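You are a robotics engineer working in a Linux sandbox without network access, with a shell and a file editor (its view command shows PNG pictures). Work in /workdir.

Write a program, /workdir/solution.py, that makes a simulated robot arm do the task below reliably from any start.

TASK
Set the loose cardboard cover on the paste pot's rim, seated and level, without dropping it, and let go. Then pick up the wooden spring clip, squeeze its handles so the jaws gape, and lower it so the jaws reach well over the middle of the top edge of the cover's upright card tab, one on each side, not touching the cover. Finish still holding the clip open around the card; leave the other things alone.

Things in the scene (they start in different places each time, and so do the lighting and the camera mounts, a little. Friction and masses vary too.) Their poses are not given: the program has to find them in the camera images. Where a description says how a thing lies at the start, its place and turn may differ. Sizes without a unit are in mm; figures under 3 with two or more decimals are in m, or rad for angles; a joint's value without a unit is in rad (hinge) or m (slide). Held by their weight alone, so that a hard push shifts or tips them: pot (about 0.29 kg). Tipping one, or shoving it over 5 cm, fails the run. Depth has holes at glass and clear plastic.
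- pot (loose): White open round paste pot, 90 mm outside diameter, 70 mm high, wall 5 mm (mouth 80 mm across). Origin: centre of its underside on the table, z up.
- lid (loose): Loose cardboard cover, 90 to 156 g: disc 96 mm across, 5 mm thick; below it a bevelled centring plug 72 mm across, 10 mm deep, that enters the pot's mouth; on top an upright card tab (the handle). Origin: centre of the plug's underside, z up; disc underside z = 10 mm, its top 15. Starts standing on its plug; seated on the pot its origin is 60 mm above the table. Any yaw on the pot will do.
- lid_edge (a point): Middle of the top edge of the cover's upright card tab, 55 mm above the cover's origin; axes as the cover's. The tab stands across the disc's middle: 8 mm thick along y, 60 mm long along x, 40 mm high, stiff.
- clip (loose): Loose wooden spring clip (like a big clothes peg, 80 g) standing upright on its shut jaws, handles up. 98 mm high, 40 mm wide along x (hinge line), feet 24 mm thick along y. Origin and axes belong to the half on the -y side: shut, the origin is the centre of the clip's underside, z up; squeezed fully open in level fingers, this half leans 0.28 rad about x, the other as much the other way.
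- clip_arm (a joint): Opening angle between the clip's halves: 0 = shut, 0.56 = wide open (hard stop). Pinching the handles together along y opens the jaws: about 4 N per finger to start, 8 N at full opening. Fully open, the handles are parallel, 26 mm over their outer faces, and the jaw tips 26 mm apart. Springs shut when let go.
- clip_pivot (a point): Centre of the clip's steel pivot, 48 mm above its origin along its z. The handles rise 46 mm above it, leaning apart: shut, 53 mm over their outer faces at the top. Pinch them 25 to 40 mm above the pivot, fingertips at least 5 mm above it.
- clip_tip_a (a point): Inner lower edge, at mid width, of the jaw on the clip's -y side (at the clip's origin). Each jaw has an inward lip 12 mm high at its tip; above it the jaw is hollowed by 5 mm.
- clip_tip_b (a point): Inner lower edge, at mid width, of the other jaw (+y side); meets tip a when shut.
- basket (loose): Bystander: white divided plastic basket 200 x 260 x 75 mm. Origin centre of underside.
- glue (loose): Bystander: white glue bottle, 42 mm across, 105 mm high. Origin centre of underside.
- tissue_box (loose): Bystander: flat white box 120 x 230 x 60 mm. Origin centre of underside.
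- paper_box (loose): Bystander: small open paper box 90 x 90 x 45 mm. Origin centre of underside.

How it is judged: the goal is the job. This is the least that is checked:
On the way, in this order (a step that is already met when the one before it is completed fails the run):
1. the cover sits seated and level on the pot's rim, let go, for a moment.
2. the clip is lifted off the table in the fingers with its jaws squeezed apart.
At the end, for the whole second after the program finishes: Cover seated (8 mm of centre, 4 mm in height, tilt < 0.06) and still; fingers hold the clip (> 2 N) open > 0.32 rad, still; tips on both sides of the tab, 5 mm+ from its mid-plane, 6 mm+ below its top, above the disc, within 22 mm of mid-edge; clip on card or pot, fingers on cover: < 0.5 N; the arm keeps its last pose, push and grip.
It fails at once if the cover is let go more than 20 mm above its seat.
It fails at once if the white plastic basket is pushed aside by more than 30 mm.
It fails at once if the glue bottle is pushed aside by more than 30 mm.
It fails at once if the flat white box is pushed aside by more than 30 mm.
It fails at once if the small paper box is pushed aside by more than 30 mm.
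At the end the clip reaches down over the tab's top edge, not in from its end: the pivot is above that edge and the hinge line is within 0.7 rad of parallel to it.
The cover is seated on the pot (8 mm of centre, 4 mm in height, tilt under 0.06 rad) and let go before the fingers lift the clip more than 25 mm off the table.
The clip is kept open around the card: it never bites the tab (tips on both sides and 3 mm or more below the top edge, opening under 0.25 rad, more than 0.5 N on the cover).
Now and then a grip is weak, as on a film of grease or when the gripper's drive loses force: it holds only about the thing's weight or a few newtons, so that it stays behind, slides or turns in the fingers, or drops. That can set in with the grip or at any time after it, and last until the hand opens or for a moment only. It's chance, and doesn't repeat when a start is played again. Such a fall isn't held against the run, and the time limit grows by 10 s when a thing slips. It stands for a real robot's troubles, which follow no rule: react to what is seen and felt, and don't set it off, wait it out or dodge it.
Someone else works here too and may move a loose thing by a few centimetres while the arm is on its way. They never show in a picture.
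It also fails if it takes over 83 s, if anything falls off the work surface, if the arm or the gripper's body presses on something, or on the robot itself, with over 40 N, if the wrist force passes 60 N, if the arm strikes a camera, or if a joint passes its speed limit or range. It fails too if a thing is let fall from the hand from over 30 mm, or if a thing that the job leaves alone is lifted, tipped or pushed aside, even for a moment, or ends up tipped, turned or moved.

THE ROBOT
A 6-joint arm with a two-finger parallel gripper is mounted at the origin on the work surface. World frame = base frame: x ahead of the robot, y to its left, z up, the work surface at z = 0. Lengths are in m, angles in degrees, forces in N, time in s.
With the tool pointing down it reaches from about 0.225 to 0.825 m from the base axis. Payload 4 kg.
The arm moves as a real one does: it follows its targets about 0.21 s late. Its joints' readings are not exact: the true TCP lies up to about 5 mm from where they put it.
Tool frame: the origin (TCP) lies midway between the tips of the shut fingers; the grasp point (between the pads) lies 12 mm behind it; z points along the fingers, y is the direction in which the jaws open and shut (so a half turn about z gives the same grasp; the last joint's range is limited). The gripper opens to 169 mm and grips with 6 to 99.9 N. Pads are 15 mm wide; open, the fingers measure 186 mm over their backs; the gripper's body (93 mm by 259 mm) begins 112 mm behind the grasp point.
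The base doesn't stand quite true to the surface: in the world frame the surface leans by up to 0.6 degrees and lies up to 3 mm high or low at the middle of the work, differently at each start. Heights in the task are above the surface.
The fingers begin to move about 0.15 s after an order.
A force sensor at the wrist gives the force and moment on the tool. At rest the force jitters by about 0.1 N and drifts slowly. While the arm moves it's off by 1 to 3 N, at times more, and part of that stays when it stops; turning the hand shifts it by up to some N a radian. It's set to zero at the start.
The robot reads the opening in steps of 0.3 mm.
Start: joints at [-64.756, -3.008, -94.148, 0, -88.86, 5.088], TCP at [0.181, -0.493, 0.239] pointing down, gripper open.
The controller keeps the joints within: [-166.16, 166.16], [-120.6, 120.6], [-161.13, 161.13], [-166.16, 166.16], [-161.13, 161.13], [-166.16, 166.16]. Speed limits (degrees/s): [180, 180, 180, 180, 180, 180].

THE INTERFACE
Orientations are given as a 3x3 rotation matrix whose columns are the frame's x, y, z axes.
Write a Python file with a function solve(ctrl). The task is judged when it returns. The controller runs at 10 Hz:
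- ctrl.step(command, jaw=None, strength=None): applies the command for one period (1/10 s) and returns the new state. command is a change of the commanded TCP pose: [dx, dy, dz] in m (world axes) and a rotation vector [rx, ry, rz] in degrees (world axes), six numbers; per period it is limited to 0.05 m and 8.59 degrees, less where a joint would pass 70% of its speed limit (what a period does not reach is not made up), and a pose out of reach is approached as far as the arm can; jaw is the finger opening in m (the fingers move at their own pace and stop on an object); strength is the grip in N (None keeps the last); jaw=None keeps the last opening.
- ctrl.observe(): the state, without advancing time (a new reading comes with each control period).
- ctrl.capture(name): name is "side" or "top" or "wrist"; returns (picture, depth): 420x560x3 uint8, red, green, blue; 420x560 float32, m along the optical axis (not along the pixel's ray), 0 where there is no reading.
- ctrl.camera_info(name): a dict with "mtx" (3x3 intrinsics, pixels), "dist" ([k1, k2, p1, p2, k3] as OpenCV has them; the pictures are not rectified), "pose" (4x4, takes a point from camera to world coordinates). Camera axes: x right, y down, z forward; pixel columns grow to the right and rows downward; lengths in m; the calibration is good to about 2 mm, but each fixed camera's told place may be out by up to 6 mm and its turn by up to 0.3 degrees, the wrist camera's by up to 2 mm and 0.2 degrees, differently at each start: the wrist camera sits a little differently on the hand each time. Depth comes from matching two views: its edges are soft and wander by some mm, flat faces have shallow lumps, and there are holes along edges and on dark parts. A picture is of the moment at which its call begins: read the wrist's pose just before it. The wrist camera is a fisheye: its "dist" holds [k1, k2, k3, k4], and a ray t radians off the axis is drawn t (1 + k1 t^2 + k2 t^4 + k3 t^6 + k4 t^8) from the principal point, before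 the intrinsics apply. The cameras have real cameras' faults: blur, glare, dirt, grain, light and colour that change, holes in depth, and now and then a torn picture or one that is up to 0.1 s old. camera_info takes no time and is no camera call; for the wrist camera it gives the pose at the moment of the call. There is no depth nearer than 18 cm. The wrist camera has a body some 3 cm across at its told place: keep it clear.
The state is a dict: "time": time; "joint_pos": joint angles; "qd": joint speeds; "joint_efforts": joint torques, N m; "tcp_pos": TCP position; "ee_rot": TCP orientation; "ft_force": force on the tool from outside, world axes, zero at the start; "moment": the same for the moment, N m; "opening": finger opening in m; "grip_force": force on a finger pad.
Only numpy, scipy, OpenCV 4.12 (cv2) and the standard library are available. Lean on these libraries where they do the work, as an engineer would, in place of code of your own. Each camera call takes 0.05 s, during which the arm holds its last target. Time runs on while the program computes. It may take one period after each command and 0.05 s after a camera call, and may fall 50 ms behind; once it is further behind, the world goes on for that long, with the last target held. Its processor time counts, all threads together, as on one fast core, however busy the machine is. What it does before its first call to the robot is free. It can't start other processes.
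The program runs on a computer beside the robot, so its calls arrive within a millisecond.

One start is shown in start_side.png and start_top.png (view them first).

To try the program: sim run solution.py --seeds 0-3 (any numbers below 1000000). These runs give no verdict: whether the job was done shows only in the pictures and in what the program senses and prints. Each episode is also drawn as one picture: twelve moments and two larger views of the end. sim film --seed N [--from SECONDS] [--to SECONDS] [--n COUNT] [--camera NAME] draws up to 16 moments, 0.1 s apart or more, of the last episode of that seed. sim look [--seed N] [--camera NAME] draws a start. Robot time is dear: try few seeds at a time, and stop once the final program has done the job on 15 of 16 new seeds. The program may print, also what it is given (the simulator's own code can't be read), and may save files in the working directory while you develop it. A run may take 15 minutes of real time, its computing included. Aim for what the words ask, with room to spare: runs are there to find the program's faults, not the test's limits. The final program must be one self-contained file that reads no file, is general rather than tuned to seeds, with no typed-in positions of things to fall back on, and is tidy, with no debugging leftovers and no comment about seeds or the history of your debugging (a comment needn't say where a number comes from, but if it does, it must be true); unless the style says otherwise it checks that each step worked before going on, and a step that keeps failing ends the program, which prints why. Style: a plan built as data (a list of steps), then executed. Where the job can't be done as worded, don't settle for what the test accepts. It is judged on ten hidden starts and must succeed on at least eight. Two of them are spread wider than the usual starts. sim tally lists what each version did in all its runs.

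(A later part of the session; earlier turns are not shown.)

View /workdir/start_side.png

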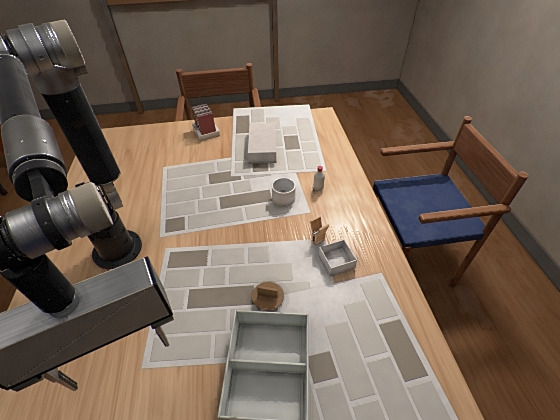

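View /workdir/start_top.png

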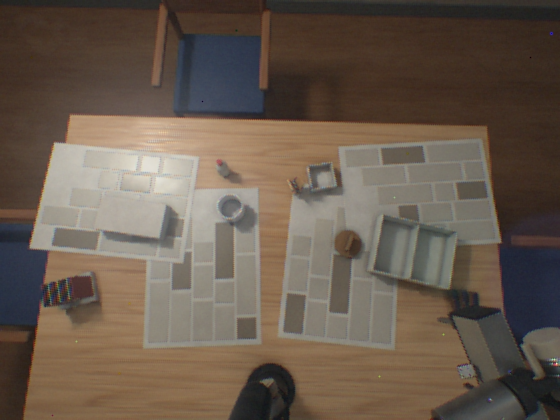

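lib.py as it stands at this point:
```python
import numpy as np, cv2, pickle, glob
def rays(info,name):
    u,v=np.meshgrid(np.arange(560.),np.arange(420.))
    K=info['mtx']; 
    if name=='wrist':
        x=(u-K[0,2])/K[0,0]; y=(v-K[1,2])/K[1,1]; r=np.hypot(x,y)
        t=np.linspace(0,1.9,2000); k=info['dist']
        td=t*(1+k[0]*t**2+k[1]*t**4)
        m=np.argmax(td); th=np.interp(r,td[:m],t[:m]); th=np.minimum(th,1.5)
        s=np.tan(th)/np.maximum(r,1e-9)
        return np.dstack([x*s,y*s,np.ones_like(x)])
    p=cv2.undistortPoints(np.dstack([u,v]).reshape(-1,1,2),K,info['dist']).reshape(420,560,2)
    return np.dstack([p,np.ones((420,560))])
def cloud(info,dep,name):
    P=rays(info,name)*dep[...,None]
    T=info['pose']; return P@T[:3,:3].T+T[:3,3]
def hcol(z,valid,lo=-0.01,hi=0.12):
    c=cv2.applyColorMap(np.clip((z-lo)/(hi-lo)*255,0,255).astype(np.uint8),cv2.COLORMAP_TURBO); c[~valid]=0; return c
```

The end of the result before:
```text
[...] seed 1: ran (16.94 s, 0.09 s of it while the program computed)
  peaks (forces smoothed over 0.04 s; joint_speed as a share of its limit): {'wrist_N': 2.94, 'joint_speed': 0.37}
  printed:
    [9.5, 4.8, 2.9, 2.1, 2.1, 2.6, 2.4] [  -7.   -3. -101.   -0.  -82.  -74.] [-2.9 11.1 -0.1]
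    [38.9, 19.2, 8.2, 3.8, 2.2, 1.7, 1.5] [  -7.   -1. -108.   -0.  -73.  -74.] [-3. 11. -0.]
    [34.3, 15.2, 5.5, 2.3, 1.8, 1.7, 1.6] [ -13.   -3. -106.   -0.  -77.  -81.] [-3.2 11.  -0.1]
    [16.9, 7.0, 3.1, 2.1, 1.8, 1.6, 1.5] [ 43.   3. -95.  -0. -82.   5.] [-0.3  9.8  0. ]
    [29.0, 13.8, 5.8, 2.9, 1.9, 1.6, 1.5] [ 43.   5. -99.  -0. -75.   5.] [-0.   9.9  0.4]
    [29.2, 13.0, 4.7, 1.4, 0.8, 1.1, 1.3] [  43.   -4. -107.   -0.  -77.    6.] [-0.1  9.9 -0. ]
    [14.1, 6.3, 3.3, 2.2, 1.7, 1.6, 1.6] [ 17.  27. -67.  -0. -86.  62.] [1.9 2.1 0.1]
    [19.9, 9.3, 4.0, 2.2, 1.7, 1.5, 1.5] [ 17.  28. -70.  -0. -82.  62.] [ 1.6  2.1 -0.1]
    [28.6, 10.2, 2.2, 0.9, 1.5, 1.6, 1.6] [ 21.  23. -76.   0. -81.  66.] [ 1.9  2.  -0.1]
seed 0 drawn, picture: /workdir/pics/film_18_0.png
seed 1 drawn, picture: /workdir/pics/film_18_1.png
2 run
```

```bash
cd /workdir; cat > v1.py <<'E'
from lib import *
import sys
f=sorted(glob.glob('d/ex1*'))[int(sys.argv[1])]
log,tr=pickle.load(open(f,'rb'))
t=[]
for n,i,s,im,d in log[::2]:
    P=cloud(i,d,'wrist'); sl=np.s_[150:260,210:350]
    T=np.eye(4);T[:3,:3]=s['ee_rot'];T[:3,3]=s['tcp_pos'];print((np.linalg.inv(T)@i['pose'])[:3,3].round(4))
    t.append(np.hstack([im[...,::-1][sl],hcol(P[...,2],d>0)[sl]]))
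cv2.imwrite(sys.argv[2],cv2.resize(np.vstack([np.hstack(t[i:i+3]) for i in (0,3,6)]),None,fx=2.4,fy=2.4,interpolation=cv2.INTER_NEAREST))
E
python3 v1.py 0 m.png; python3 v1.py 1 m2.png
```

View /workdir/m.png

View /workdir/m2.png

View /workdir/pics/film_18_0.png

```text
[ 0.0668 -0.0159 -0.225 ]
[ 0.0668 -0.0159 -0.225 ]
[ 0.0668 -0.0159 -0.225 ]
[ 0.0668 -0.0159 -0.225 ]
[ 0.0668 -0.0159 -0.225 ]
[ 0.0668 -0.0159 -0.225 ]
[ 0.0668 -0.0159 -0.225 ]
[ 0.0668 -0.0159 -0.225 ]
[ 0.0668 -0.0159 -0.225 ]
[ 0.0668 -0.0159 -0.225 ]
[ 0.0668 -0.0159 -0.225 ]
[ 0.0668 -0.0159 -0.225 ]
[ 0.0668 -0.0159 -0.225 ]
[ 0.0668 -0.0159 -0.225 ]
[ 0.0668 -0.0159 -0.225 ]
[ 0.0668 -0.0159 -0.225 ]
[ 0.0668 -0.0159 -0.225 ]
[ 0.0668 -0.0159 -0.225 ]
```

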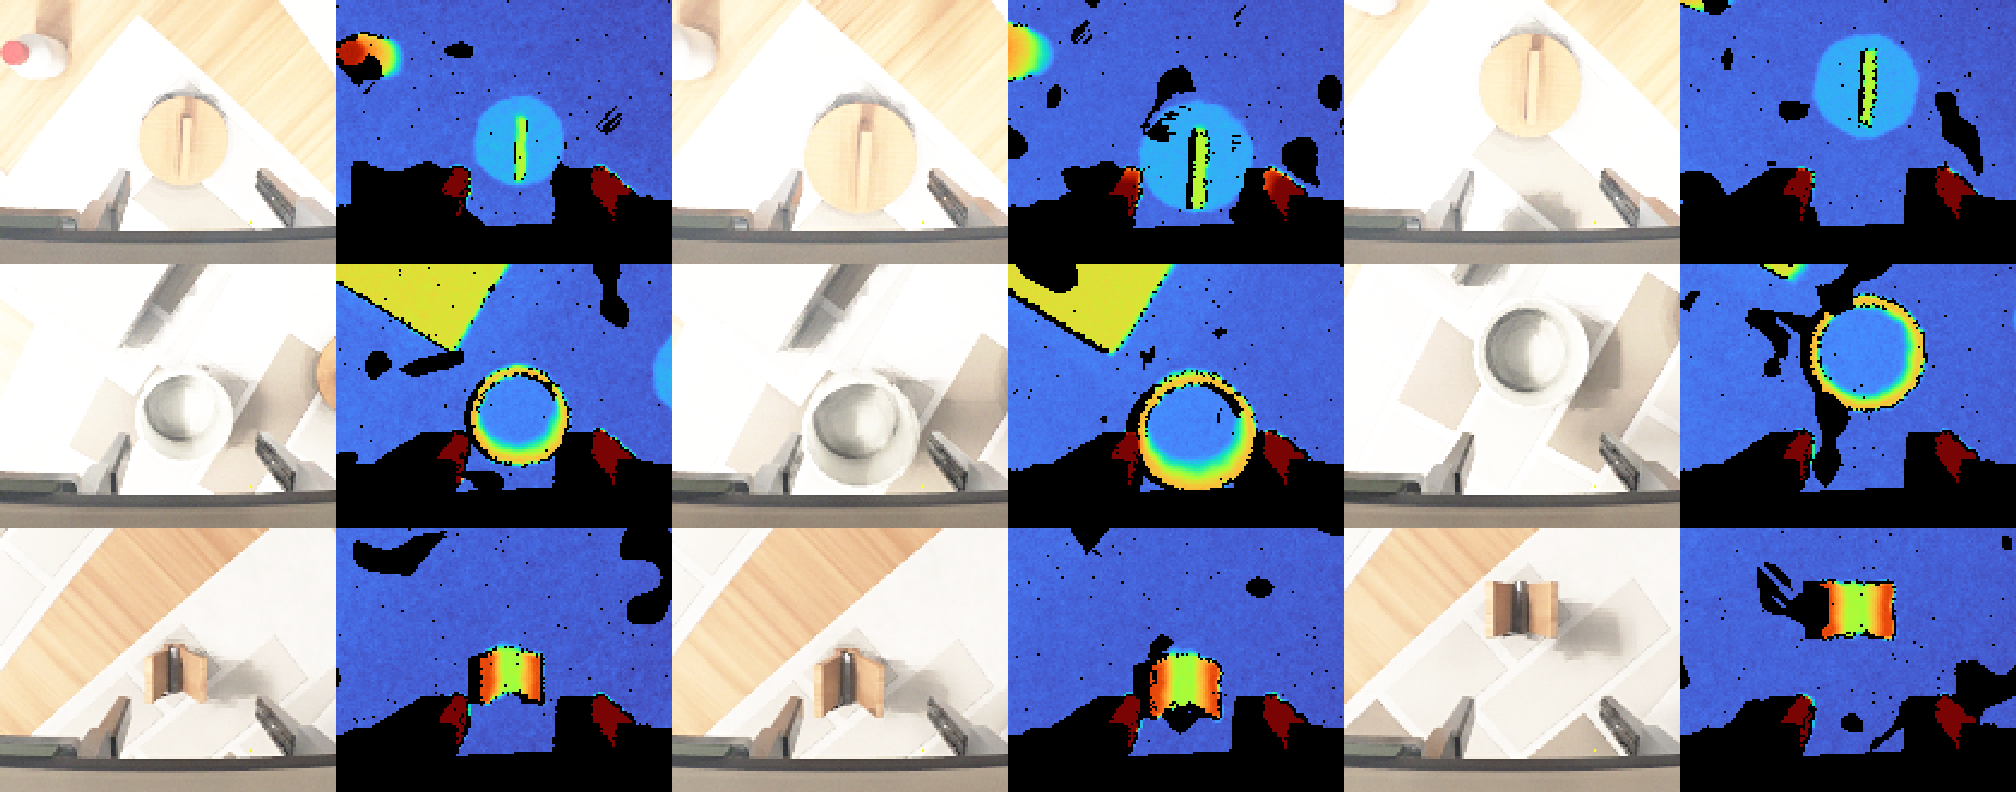

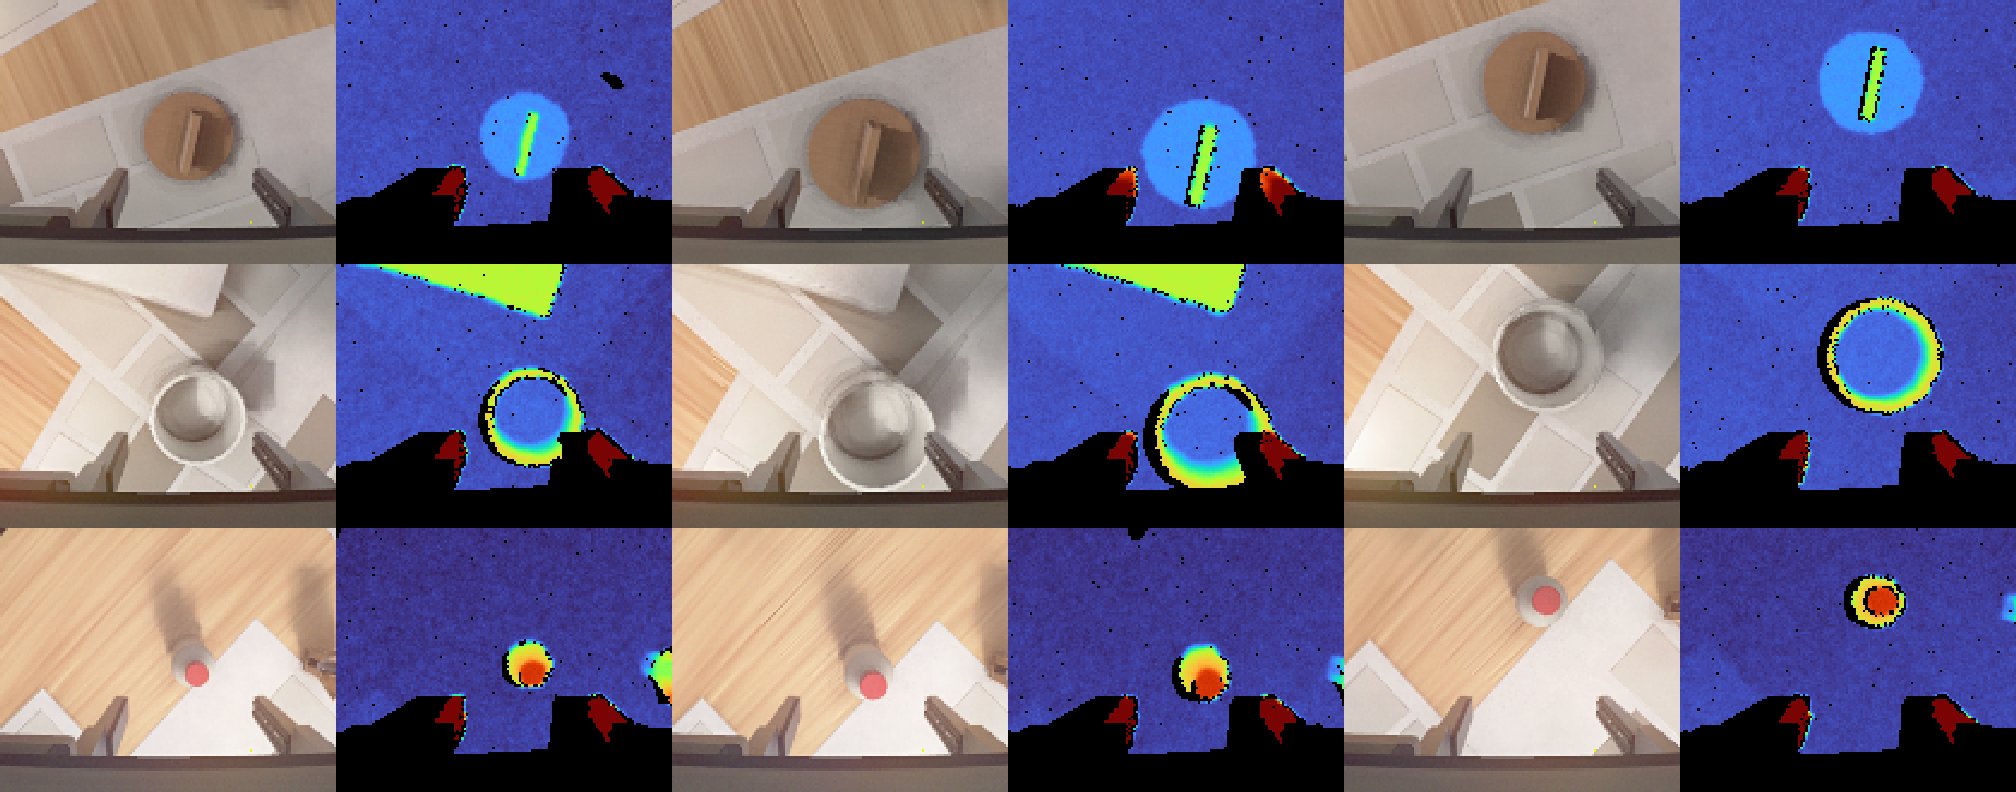

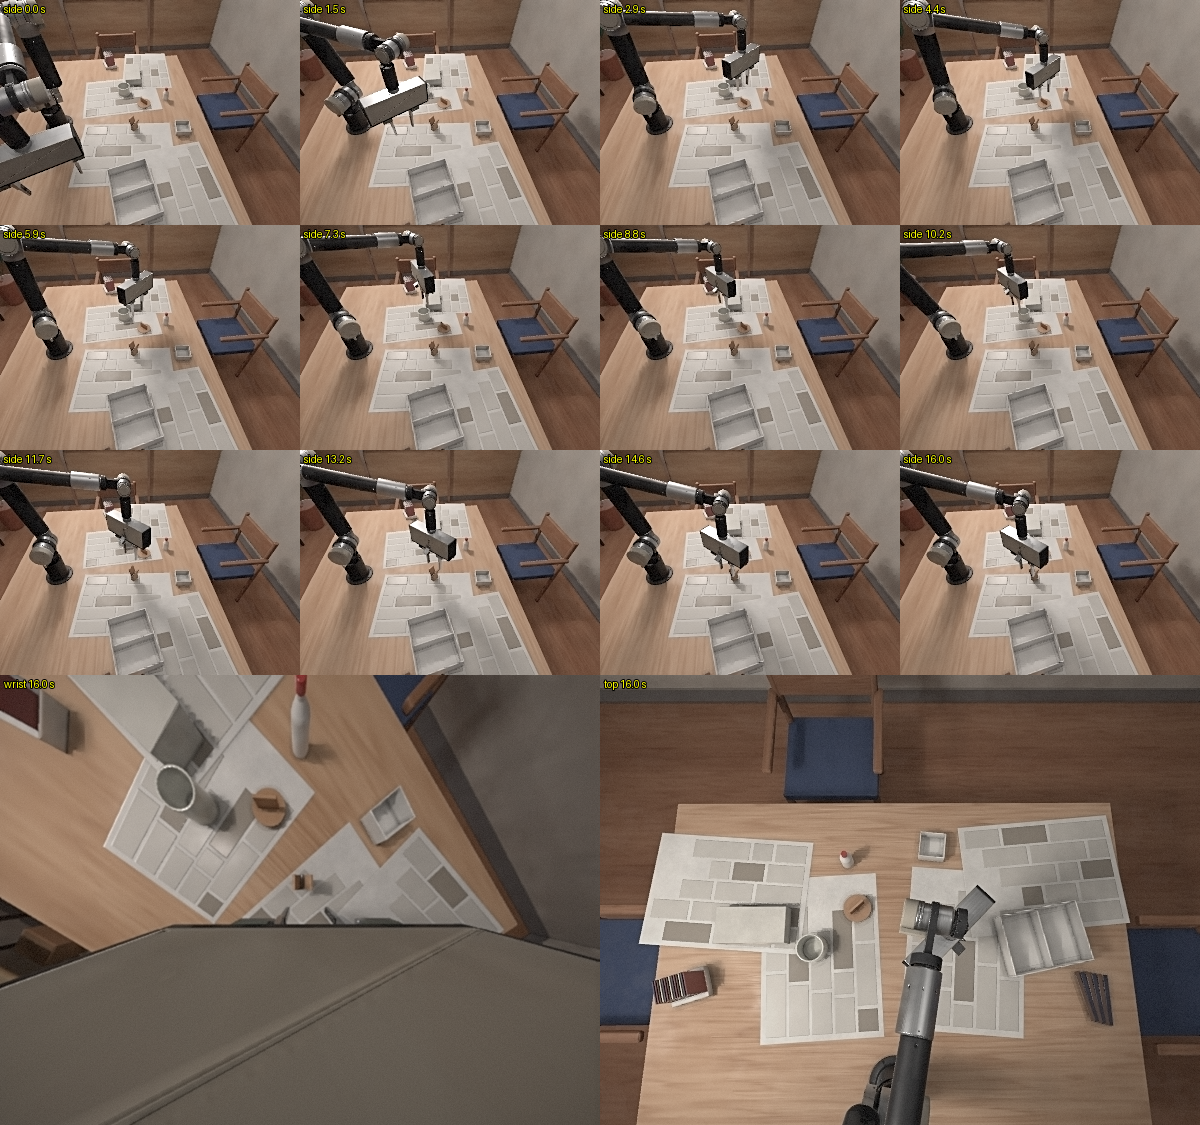

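```bash
cd /workdir; cat > v2.py <<'E'
from lib import *
f=sorted(glob.glob('d/ex1*'))[0]
log,tr=pickle.load(open(f,'rb'))
def sc(a,b,W=660,s=5000,o=(330,620)):
    im=np.full((W,W,3),255,np.uint8)
    for k in range(-12,13): 
        cv2.line(im,(o[0]+k*50,0),(o[0]+k*50,W),(220,220,220)); cv2.line(im,(0,o[1]-k*50),(W,o[1]-k*50),(220,220,220))
    for x,y in zip(a,b): cv2.circle(im,(int(o[0]+x*s),int(o[1]-y*s)),1,(200,0,0),-1)
    return im
rows=[]
for k in (14,16):
    n,i,s,im,d=log[k]; P=cloud(i,d,'wrist')[d>0]; _,x,y,a=n
    Q=(P-[x,y,0])@np.array([[np.cos(a),-np.sin(a),0],[np.sin(a),np.cos(a),0],[0,0,1]]); Q=Q[(np.hypot(Q[:,0],Q[:,1])<0.06)&(Q[:,2]<0.115)]
    U=Q[Q[:,2]>0.02]
    rows.append(np.hstack([sc(Q[:,1],Q[:,2]),sc(Q[:,0],Q[:,2]),sc(U[:,0],U[:,1],o=(330,330))]))
cv2.imwrite('m.png',np.vstack(rows))
for t in tr[:75]: print(round(t['time'],2),t['tcp_pos'].round(4),t['ft_force'].round(1),t['moment'].round(2),round(t['opening'],4))
E
python3 v2.py
```

View /workdir/m.png

```text
0.15 [ 0.1825 -0.4914  0.2372] [ 0.   0.1 -0.2] [-0. -0. -0.] 0.169
0.25 [ 0.1827 -0.4913  0.238 ] [ 0.2 -0.1  0.1] [-0. -0.  0.] 0.1635
0.35 [ 0.1833 -0.4891  0.2381] [-0.1 -0.6  0.3] [-0.13  0.01 -0.  ] 0.1418
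0.45 [ 0.1875 -0.4821  0.2374] [-0.4 -0.7  0.4] [-0.06  0.06 -0.01] 0.1168
0.55 [ 0.1938 -0.4715  0.2363] [-0.8 -0.2 -0.7] [-0.03  0.05 -0.  ] 0.0915
0.65 [ 0.2025 -0.4579  0.2349] [-0.9  0.2  0.1] [-0.05  0.04  0.01] 0.0815
0.75 [ 0.2131 -0.4411  0.2333] [-1.8 -1.1  0.5] [-0.05  0.05  0.01] 0.0801
0.85 [ 0.2255 -0.4215  0.2313] [-0.7 -1.2  0.1] [-0.03  0.04 -0.01] 0.0801
0.95 [ 0.2393 -0.3994  0.229 ] [-1.4 -1.1 -0.6] [-0.03  0.05  0.01] 0.0801
1.05 [ 0.2546 -0.375   0.2264] [-1.1 -0.1  0.3] [-0.04  0.05  0.  ] 0.0801
1.15 [ 0.2711 -0.3486  0.2236] [-0.7 -0.1 -0.1] [-0.02  0.05 -0.  ] 0.0801
1.25 [ 0.2884 -0.3205  0.2206] [-1.6 -0.  -0. ] [-0.01  0.06  0.  ] 0.0801
1.35 [ 0.3066 -0.2911  0.2174] [-1.9  0.8 -1.3] [0.   0.07 0.01] 0.0801
1.45 [ 0.3254 -0.2606  0.214 ] [-1.7 -0.9 -0.1] [ 0.01  0.06 -0.  ] 0.0801
1.55 [ 0.3446 -0.2294  0.2106] [-2.   0.7  0.2] [0.   0.07 0.  ] 0.0801
1.65 [ 0.3642 -0.1975  0.2075] [-1.8  0.8  1.1] [0.02 0.07 0.01] 0.0801
1.75 [ 0.3835 -0.1647  0.2038] [-1.   1.3  0.3] [ 0.05 -0.02  0.02] 0.0801
1.85 [ 0.4011 -0.1326  0.199 ] [-1.7  0.8 -0.8] [0.11 0.07 0.01] 0.0801
1.95 [ 0.4195 -0.1013  0.1955] [-1.4  0.2 -0.6] [0.03 0.07 0.01] 0.0801
2.05 [ 0.4384 -0.0708  0.1923] [-1.6  0.5  0. ] [0.04 0.09 0.01] 0.0801
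2.15 [ 0.4563 -0.0413  0.1893] [-3.3  0.9 -0.6] [0.06 0.09 0.02] 0.0801
2.25 [ 0.4732 -0.0131  0.1864] [-2.5  0.3  0.6] [0.04 0.09 0.01] 0.0801
2.35 [0.4891 0.0136 0.1836] [-3.   0.5 -0.5] [0.05 0.1  0.01] 0.0801
2.45 [0.5038 0.0383 0.181 ] [-3.3  1.1 -0.5] [0.06 0.08 0.02] 0.0801
2.55 [0.5171 0.0606 0.1786] [-3.4  0.5 -0.2] [0.07 0.1  0.01] 0.0801
2.65 [0.5288 0.0804 0.1765] [-3.   0.5 -0.1] [0.06 0.09 0.01] 0.0801
2.75 [0.5388 0.0973 0.1746] [-3.1  1.2 -1. ] [0.08 0.11 0.02] 0.0801
2.85 [0.5475 0.1107 0.1733] [-3.3  0.1  0.1] [0.07 0.09 0.02] 0.0801
2.95 [0.5543 0.1203 0.1724] [-3.1  0.7  0.1] [0.08 0.09 0.02] 0.0801
3.05 [0.5586 0.126  0.1718] [-3.5  0.2  0.1] [0.07 0.1  0.02] 0.0801
3.15 [0.5607 0.1287 0.1715] [-3.6  0.1 -0.5] [0.05 0.12 0.01] 0.0801
3.25 [0.5617 0.1296 0.1714] [-3.8 -0.1 -0.1] [0.03 0.13 0.02] 0.0801
3.35 [0.5621 0.13   0.1714] [-3.9 -0.2 -0. ] [0.02 0.14 0.  ] 0.0801
3.45 [0.5623 0.1301 0.1714] [-4.  -0.1 -0.1] [0.01 0.14 0.02] 0.0801
3.55 [0.5624 0.1302 0.1714] [-3.9 -0.2 -0.1] [0.02 0.15 0.02] 0.0801
3.75 [0.5626 0.1305 0.1713] [-4.2 -0.1 -0.1] [0.01 0.16 0.02] 0.0801
3.85 [0.564  0.1309 0.1679] [-3.5 -0.2  2.7] [0.01 0.14 0.03] 0.0801
3.95 [0.5653 0.1313 0.1525] [-3.2  0.6  0.8] [0.04 0.08 0.02] 0.0801
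4.05 [0.5649 0.1312 0.13  ] [-3.6 -0.1 -0.6] [0.04 0.14 0.01] 0.0801
4.15 [0.5641 0.131  0.1102] [-3.7 -0.6 -2. ] [0.03 0.13 0.02] 0.0801
4.25 [0.5633 0.1307 0.0991] [-3.9 -0.4 -1. ] [0.01 0.14 0.01] 0.0801
4.35 [0.5632 0.1307 0.0946] [-3.9 -0.3 -0.8] [0.02 0.15 0.03] 0.0801
4.45 [0.5631 0.1307 0.093 ] [-3.9  0.1 -0.4] [0.01 0.14 0.03] 0.0801
4.55 [0.563  0.1306 0.0923] [-3.8  0.1 -0.2] [0.01 0.13 0.01] 0.0801
4.65 [0.5628 0.1306 0.0919] [-3.9  0.  -0.2] [0.02 0.15 0.01] 0.0801
4.85 [0.5625 0.1306 0.0915] [-3.7 -0.3  0.1] [0.01 0.11 0.02] 0.0801
4.95 [0.5602 0.1316 0.0926] [-2.2 -2.4 -1.4] [-0.23 -0.01  0.02] 0.0801
5.05 [0.5517 0.1401 0.1002] [-3.2 -1.1 -1.2] [-0.06  0.07  0.01] 0.0801
5.15 [0.5403 0.1527 0.1121] [-5.3 -0.7 -0.8] [0.   0.15 0.02] 0.0801
5.25 [0.5294 0.1653 0.1227] [-4.9  0.8  1.1] [0.21 0.23 0.02] 0.0801
5.35 [0.5229 0.1704 0.1283] [-4.4  0.6  0.8] [0.08 0.19 0.02] 0.0801
5.45 [0.5207 0.1723 0.1302] [-4.2  0.1  0.2] [0.05 0.16 0.  ] 0.0801
5.55 [0.5199 0.1727 0.1308] [-3.9 -0.1  0.2] [0.02 0.14 0.01] 0.0801
5.65 [0.5197 0.1727 0.1309] [-4.  -0.1 -0.1] [0.   0.14 0.02] 0.0801
5.75 [0.5199 0.1728 0.131 ] [-3.8 -0.2 -0.2] [0.02 0.15 0.01] 0.0801
5.95 [0.5207 0.1731 0.1312] [-3.6 -0.2 -0.2] [0.01 0.13 0.02] 0.0801
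6.05 [0.52   0.1733 0.1314] [-3.8 -0.2 -0.2] [0.01 0.13 0.01] 0.0801
6.15 [0.5186 0.1739 0.132 ] [-4.  -0.1 -0.1] [0.02 0.13 0.  ] 0.0801
6.25 [0.5158 0.1767 0.1332] [-4.7 -0.6 -0.1] [-0.    0.14  0.02] 0.0801
6.35 [0.5117 0.1814 0.135 ] [-5.  -0.9  0.3] [-0.03  0.14  0.01] 0.0801
6.45 [0.5063 0.1874 0.1372] [-5.4 -0.7 -0.4] [-0.02  0.18  0.02] 0.0801
6.55 [0.5    0.1946 0.14  ] [-7.  -2.  -0.4] [-0.04  0.21  0.04] 0.0801
6.65 [0.4928 0.2026 0.143 ] [-6.3 -2.  -0.3] [-0.04  0.23  0.04] 0.0801
6.75 [0.4851 0.2112 0.1463] [-7.7 -2.7  0. ] [-0.06  0.27  0.05] 0.0801
6.85 [0.4769 0.2202 0.1497] [-7.7 -3.3  0.7] [-0.08  0.3   0.06] 0.0801
6.95 [0.4687 0.2294 0.1532] [-9.4 -3.9  0.4] [-0.13  0.33  0.07] 0.0801
7.05 [0.4603 0.2389 0.1566] [-9.7 -5.4  0.5] [-0.14  0.34  0.08] 0.0801
7.15 [0.4521 0.2481 0.1599] [-9.7 -5.1  0.9] [-0.17  0.37  0.15] 0.0801
7.25 [0.4449 0.256  0.1629] [-10.8  -6.2  -0.6] [-0.2   0.37  0.09] 0.0801
7.35 [0.4385 0.2629 0.1656] [-10.2  -7.3   0.6] [-0.22  0.39  0.12] 0.0801
7.45 [0.4332 0.2687 0.1679] [-11.1  -7.2   0.1] [-0.25  0.4   0.12] 0.0801
7.55 [0.4291 0.2731 0.1696] [-10.5  -8.2  -0. ] [-0.25  0.4   0.12] 0.0801
7.65 [0.4265 0.2759 0.1707] [-11.2  -8.9  -0. ] [-0.26  0.39  0.12] 0.0801
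7.75 [0.4252 0.2771 0.1711] [-11.   -8.9  -0. ] [-0.29  0.39  0.13] 0.0801
7.85 [0.4247 0.2775 0.1712] [-10.6  -9.1  -0. ] [-0.3   0.38  0.12] 0.0801
```

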